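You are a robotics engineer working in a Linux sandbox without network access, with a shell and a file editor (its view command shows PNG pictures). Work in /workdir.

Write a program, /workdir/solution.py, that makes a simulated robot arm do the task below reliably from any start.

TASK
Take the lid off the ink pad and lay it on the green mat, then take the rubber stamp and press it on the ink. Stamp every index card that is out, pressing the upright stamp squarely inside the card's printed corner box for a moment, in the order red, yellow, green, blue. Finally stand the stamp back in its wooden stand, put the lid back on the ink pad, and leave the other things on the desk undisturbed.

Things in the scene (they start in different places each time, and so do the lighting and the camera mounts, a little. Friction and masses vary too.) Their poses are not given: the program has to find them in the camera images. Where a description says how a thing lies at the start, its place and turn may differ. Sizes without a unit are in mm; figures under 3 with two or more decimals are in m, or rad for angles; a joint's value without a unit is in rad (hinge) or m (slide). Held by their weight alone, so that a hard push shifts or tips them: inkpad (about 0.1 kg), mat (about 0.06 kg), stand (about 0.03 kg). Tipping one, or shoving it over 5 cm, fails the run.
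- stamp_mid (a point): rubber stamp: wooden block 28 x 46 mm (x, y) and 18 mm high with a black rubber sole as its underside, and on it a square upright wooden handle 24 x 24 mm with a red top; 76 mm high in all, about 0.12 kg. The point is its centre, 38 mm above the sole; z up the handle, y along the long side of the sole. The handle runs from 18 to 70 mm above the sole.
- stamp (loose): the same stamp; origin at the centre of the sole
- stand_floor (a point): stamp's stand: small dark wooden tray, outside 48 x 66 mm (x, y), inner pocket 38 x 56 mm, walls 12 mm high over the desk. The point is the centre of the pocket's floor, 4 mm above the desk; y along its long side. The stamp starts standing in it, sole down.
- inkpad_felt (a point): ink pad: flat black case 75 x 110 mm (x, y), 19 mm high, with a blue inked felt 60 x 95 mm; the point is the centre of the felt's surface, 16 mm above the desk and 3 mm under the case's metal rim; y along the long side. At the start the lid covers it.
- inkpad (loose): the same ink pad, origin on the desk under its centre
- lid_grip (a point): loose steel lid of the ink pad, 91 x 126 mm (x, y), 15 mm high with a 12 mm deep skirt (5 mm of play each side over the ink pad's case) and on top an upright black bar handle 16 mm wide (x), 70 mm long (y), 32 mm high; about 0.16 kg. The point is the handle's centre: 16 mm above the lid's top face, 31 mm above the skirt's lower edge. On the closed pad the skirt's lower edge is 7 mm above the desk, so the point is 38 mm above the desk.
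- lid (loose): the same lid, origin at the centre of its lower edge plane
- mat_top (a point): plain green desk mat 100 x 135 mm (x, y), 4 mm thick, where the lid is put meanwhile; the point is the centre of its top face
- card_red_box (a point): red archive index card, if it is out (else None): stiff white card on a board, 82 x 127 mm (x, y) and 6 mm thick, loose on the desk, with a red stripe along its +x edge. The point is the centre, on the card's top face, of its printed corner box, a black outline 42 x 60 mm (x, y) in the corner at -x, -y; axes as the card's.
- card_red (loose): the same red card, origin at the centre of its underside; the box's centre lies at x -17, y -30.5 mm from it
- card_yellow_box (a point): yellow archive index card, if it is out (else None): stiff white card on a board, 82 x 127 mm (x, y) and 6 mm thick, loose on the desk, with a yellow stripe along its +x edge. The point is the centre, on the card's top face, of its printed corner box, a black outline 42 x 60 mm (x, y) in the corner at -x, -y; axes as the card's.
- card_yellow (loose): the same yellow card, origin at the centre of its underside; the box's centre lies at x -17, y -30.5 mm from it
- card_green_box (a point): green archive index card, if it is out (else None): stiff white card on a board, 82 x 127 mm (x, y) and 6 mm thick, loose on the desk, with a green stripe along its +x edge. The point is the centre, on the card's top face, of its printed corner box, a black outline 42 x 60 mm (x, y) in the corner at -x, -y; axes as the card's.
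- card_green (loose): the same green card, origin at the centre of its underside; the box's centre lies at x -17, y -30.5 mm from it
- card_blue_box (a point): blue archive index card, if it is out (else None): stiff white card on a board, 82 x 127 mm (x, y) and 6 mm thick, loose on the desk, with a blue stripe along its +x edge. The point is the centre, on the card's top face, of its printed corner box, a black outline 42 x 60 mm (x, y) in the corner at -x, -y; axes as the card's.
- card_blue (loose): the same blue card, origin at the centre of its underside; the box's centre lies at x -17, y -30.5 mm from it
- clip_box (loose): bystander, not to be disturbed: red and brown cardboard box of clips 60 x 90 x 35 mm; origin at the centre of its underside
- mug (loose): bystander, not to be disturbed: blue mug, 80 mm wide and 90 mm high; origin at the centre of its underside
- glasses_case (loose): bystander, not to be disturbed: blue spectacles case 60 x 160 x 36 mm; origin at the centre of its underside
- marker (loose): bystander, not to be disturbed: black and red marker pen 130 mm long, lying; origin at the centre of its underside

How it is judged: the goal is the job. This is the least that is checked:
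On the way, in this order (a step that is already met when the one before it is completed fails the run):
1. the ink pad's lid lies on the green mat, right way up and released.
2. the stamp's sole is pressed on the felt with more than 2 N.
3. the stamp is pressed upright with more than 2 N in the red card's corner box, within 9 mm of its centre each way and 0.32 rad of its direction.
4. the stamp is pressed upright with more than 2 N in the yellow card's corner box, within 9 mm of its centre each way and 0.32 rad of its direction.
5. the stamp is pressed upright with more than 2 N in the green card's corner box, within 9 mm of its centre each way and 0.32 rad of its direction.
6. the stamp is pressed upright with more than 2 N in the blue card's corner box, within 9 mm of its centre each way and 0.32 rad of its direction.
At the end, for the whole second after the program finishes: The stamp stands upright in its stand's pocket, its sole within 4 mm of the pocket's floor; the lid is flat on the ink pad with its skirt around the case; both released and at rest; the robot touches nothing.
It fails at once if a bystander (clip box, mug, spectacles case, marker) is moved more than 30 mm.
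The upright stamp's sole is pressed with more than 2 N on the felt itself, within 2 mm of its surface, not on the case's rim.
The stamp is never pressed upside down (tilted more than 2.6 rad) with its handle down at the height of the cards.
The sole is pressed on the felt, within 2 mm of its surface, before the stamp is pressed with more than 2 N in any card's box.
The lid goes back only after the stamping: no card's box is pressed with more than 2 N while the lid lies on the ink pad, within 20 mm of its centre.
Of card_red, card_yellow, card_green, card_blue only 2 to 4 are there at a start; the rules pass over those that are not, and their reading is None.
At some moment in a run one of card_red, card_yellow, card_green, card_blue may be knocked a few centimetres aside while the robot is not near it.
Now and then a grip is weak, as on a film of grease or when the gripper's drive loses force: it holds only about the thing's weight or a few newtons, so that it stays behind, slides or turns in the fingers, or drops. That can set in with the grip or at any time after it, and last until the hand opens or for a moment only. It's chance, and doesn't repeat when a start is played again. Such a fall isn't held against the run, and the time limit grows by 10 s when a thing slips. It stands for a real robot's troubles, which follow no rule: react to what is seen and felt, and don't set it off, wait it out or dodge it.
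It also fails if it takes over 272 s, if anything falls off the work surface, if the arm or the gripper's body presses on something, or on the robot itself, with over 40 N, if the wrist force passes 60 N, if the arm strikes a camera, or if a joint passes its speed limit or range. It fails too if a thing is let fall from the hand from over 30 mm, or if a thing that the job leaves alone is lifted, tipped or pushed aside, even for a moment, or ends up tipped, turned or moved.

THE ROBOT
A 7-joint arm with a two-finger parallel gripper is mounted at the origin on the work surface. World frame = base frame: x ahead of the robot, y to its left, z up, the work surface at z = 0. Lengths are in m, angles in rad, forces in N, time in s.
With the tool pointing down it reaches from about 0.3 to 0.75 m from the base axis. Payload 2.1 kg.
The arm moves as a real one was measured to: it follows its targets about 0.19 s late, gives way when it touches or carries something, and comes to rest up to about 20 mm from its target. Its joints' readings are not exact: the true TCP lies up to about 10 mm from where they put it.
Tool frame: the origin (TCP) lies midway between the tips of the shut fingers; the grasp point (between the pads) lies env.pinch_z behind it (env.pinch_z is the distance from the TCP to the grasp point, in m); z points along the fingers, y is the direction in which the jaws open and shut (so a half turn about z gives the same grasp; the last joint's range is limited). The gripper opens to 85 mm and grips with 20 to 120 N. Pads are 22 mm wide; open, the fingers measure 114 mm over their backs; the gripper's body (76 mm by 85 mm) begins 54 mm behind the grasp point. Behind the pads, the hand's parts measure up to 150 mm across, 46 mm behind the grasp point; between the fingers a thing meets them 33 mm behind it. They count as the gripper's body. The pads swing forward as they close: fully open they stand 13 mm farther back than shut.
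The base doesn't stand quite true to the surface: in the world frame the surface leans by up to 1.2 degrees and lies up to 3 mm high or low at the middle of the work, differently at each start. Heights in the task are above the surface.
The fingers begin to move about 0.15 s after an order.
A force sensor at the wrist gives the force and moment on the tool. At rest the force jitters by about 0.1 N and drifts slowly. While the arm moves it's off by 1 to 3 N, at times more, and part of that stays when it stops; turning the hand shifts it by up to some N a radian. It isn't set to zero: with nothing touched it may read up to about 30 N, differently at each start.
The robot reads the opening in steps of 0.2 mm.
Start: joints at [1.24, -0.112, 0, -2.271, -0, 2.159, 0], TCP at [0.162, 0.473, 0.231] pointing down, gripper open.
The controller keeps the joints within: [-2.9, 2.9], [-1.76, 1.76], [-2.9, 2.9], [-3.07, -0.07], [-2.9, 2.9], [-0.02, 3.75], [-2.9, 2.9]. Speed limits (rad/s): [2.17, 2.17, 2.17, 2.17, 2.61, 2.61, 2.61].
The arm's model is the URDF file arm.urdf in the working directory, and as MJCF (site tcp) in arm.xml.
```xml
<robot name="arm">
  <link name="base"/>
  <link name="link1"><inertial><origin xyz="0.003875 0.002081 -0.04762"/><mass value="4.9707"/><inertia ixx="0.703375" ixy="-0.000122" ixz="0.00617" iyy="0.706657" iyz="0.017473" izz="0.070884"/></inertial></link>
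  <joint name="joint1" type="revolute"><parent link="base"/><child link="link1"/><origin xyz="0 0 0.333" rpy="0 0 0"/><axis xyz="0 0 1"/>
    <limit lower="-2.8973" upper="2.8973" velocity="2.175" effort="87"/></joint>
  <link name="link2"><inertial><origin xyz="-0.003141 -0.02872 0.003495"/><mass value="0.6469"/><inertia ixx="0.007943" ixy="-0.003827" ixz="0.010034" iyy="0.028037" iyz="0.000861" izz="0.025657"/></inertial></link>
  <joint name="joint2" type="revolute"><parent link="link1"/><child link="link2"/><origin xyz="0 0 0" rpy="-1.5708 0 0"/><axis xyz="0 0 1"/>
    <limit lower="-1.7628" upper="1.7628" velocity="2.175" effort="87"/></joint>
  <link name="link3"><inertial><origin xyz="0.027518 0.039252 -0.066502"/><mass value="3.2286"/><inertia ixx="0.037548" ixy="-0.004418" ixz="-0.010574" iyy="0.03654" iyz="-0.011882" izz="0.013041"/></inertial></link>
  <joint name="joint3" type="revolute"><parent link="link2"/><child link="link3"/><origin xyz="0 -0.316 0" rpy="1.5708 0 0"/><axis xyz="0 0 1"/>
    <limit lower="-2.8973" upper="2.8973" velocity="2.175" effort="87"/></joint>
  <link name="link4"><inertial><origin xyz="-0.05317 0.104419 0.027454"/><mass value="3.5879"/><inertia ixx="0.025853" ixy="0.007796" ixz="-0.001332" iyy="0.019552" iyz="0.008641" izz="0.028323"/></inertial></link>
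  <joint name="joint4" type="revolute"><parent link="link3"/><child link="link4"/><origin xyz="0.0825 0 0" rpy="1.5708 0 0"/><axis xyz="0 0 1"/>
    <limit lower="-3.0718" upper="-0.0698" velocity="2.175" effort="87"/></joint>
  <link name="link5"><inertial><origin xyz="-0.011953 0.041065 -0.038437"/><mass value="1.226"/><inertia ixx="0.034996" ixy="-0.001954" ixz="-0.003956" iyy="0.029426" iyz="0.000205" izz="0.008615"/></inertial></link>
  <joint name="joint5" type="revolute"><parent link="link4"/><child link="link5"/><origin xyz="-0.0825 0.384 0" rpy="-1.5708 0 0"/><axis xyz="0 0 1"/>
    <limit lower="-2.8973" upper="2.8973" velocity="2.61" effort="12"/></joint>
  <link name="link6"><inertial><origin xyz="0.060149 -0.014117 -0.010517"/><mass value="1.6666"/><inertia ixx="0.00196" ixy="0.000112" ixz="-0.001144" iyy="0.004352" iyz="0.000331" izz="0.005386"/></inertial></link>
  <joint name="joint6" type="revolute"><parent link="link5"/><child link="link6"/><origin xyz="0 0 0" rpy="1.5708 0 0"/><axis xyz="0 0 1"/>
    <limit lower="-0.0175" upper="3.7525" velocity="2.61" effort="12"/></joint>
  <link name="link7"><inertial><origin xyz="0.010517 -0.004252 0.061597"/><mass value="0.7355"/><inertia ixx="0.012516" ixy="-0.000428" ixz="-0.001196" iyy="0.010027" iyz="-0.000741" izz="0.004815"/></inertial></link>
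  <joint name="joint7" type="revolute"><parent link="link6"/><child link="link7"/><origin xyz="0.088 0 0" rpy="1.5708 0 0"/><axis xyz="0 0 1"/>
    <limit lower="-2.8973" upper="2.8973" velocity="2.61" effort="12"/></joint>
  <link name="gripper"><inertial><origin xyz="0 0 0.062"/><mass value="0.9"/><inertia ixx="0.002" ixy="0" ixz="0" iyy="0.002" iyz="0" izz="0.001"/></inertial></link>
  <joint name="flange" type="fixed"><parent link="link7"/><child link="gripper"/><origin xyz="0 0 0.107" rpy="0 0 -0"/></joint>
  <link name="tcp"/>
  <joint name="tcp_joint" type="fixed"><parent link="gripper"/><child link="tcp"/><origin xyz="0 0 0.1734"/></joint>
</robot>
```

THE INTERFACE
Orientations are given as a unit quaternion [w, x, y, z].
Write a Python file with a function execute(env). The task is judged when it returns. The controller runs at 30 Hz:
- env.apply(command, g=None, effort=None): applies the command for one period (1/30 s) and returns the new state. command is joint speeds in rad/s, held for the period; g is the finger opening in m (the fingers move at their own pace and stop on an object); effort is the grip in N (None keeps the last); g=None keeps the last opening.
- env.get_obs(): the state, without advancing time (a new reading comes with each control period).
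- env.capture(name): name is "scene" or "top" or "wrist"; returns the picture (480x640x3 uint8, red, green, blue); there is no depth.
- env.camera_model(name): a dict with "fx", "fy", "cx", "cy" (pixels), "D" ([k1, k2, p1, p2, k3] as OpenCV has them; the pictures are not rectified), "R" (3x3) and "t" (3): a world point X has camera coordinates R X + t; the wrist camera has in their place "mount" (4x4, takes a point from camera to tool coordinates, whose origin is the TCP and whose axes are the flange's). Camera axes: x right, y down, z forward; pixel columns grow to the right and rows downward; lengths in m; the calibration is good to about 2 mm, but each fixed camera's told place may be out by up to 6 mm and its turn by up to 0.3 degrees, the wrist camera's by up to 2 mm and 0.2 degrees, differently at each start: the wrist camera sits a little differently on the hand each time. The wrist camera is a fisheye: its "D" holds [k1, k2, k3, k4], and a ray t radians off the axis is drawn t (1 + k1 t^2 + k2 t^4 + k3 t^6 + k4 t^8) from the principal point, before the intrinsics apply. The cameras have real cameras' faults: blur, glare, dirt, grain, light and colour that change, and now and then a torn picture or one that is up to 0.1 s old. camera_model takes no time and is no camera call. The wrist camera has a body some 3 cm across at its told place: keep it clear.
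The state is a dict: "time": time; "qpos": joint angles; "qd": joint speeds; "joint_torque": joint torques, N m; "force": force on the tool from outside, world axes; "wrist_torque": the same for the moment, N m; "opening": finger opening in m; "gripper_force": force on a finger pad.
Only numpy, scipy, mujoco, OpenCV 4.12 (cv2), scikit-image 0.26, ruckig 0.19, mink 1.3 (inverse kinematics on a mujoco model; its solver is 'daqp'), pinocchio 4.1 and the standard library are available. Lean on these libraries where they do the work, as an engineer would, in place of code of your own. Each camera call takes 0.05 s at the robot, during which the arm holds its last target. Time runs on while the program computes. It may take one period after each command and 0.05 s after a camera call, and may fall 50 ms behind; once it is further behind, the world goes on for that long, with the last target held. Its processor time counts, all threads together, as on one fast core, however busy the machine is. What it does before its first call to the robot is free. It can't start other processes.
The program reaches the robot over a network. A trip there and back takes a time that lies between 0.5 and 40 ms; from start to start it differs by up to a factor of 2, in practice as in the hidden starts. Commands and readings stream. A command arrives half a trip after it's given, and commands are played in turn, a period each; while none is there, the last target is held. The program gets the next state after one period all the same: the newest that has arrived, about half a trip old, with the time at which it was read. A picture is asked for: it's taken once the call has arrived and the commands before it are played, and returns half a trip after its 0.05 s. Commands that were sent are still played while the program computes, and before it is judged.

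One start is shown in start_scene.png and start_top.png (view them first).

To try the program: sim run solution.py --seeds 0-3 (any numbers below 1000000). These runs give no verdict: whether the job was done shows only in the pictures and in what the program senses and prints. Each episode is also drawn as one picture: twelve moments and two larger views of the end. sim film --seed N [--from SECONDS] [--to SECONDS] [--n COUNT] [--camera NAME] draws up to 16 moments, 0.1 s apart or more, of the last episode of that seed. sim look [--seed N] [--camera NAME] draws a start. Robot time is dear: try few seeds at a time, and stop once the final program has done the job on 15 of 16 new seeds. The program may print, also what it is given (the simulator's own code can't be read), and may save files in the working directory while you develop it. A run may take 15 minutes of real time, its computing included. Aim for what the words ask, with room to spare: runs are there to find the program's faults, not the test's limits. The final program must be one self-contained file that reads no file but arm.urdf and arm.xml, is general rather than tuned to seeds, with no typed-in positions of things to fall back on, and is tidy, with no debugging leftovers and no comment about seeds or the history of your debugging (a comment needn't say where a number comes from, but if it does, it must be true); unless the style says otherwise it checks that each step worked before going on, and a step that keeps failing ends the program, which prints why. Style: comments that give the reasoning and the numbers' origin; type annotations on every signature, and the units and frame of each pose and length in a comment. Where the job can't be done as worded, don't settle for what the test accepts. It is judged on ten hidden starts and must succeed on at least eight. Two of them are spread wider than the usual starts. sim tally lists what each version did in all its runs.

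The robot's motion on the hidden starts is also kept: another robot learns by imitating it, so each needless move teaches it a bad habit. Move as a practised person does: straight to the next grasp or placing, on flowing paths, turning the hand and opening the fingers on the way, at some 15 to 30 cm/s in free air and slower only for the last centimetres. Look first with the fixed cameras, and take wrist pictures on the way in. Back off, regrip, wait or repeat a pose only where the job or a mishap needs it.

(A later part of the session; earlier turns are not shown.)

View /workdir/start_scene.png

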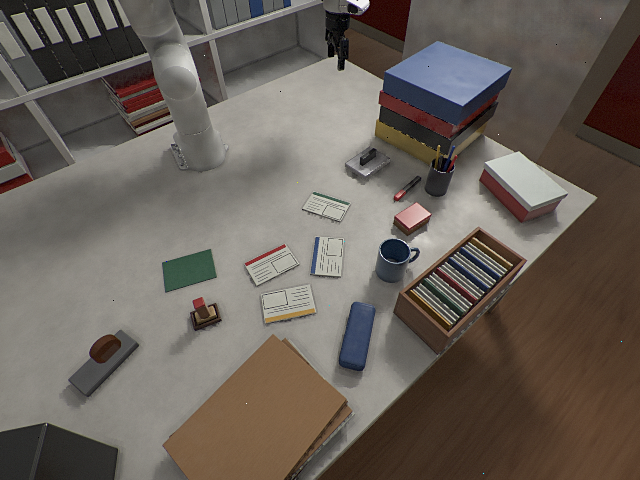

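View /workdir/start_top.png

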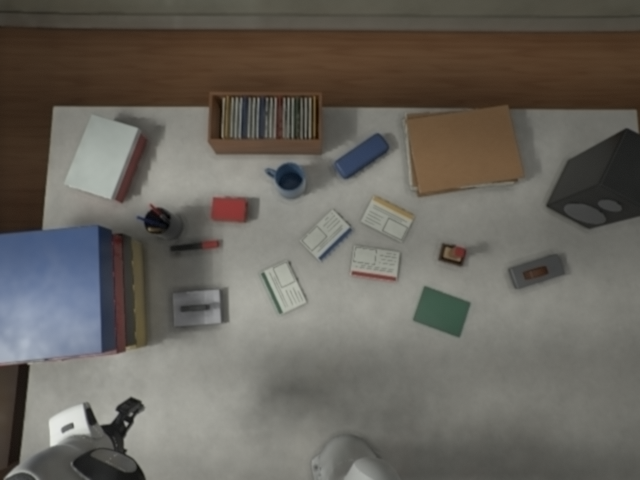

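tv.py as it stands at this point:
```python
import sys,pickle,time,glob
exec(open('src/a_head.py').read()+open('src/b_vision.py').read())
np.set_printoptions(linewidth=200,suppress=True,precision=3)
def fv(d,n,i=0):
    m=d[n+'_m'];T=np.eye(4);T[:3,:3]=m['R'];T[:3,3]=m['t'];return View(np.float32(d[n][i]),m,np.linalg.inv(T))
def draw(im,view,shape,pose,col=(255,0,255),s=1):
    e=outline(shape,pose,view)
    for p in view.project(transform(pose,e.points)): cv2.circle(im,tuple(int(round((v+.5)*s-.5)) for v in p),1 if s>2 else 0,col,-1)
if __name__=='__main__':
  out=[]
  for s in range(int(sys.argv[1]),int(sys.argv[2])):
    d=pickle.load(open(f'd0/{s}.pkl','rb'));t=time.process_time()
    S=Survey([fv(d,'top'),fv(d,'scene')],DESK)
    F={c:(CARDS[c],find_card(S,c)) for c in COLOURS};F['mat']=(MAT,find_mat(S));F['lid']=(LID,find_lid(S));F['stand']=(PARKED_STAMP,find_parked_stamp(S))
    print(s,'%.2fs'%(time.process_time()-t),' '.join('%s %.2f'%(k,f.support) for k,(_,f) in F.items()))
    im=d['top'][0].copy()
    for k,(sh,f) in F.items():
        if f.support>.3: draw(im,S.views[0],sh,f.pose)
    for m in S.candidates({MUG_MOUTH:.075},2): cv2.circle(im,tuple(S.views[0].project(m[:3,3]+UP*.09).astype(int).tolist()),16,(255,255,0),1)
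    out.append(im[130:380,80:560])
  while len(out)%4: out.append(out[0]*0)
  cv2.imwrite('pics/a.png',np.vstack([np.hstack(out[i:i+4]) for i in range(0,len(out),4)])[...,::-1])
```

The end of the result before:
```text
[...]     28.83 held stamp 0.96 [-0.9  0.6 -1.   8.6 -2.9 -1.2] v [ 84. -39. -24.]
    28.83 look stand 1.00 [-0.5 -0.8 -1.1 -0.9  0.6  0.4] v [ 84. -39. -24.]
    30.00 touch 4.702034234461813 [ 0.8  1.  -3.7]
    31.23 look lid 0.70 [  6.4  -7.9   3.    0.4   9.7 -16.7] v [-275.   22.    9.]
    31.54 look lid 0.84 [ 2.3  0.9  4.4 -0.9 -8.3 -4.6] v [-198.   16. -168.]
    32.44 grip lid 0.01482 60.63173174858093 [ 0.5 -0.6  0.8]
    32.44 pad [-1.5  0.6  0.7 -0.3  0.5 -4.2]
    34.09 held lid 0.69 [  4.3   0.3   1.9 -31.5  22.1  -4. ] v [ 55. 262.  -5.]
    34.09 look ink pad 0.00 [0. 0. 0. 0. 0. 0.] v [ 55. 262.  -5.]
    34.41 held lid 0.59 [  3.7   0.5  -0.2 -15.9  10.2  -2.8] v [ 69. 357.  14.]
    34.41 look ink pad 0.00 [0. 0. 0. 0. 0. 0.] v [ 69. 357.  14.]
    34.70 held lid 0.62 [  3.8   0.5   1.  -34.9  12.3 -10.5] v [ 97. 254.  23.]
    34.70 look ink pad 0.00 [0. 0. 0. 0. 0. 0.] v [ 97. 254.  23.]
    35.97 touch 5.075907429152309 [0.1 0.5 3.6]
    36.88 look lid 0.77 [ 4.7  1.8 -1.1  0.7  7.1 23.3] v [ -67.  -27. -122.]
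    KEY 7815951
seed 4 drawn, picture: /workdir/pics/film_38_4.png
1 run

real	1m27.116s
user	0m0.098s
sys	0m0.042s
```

View /workdir/pics/film_38_4.png

```bash
cd /workdir; cat > an.py <<'E'
import sys,pickle,time
exec(''.join(open(f'src/{f}.py').read() for f in('a_head','b_vision','c_arm','d_job')))
np.set_printoptions(linewidth=200,suppress=True,precision=2)
def shp(e):
    n=e['name']
    if 'card' in n: return CARDS[n.split()[0]]
    return PARKED_STAMP if e['parked'] else dict(lid=LID,stamp=STAMP,mat=MAT,stand=STAND)[n] if n!='ink pad' else PAD
def vw(R,e): return View(np.float32(e['raw'][2]),R['cams']['wrist'],e['cam'],e['screens'])
def tile(R,es,box=(170,110,490,350),s=1.5,gain=1):
    x0,y0,x1,y1=box;im=es[0]['raw'][2]
    if gain: im=np.uint8(255*(im/255.)**(0.5 if im.mean()<60 else 1))
    im=cv2.resize(im[y0:y1,x0:x1],None,fx=s,fy=s,interpolation=cv2.INTER_CUBIC)
    for i,e in enumerate(es):
        v=vw(R,e);o=outline(shp(e),e['pose'],v)
        for p in v.project(transform(e['pose'],o.points)): cv2.circle(im,(int(round((p[0]-x0+.5)*s-.5)),int(round((p[1]-y0+.5)*s-.5))),1,(0,255,0) if e['kind']=='held' else (255,0,255),-1)
        cv2.putText(im,'%.1f %s %.2f'%(e['t'],e['name'],e['sup']),(3,14+15*i),0,.5,(0,170,255),2)
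    return im
def sheet(o,n=4,f='pics/a.png'):
    while len(o)%n: o.append(o[0]*0)
    cv2.imwrite(f,np.vstack([np.hstack(o[i:i+n]) for i in range(0,len(o),n)])[...,::-1])
def load(s): return pickle.load(open(f'runs/{s}.pkl','rb'))
def at(R,t):
    t=min((e['t'] for e in R['ev']),key=lambda u:abs(u-t));return [e for e in R['ev'] if e['t']==t]
def plot(series,f='pics/b.png',t0=0,t1=1e9,W=1900,H=170):
    o=[]
    for name,t,ys in series:
        im=np.full((H,W,3),255,np.uint8);m=(t>=t0)&(t<=t1);t=t[m];ys=np.array(ys).reshape(len(m),-1)[m];lo,hi=ys.min(),ys.max()+1e-9
        X=lambda u:(u-t[0])/(t[-1]-t[0])*(W-1);Y=lambda v:(H-5)-(v-lo)/(hi-lo)*(H-10)
        for k in range(int(t[0])+1,int(t[-1])+1): cv2.line(im,(int(X(k)),0),(int(X(k)),H),(220,)*3);cv2.putText(im,str(k),(int(X(k)),H-3),0,.35,(90,)*3)
        cv2.line(im,(0,int(Y(0))),(W,int(Y(0))),(180,)*3)
        for y,c in zip(ys.T,[(0,0,220),(0,150,0),(220,0,0),(0,0,0)]): cv2.polylines(im,[np.int32(np.c_[X(t),Y(y)])],False,c,1,cv2.LINE_AA)
        cv2.putText(im,'%s [%.3g, %.3g]'%(name,lo,hi),(3,14),0,.5,(0,0,0));im[-1]=0;o.append(im)
    cv2.imwrite(f,np.vstack(o))
def motion(R,**k):
    K=Kinematics();T=R['tr'];t=np.array([o['time'] for o in T]);P=np.array([K.forward(o['qpos'])[:3,3] for o in T])*1e3;A=np.array([o['aim'] for o in T])
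    V=np.array([(K.forward(o['qpos']+.01*o['qd'])[:3,3]*1e3-p)*100 for o,p in zip(T,P)]);F=np.array([o['force'] for o in T])
    plot([('z',t,np.c_[P[:,2],A[:,2]*1e3]),('vxy,vz',t,np.c_[np.linalg.norm(V[:,:2],axis=1),V[:,2]]),('err',t,P-np.roll(A[:,:3],1,0).clip(-9,9)*1e3*(t>t[0])[:,None]-P*(t==t[0])[:,None]),('F',t,F-F[0]),('open,gf',t,[(o['opening']*1e3,o['gripper_force']) for o in T]),('yaw,pitch',t,A[:,3:])],**k)
E
python - <<'E'
from an import *
R=load(4)
sheet([tile(R,at(R,t)) for t in (2.5,2.86,3.72,6.38,6.99,9.43,12.7,13.05,16.19,19.28,24.57,28.83,31.5,34.09,34.7,36.88)]);motion(R)
E
```

View /workdir/pics/a.png

View /workdir/pics/b.png

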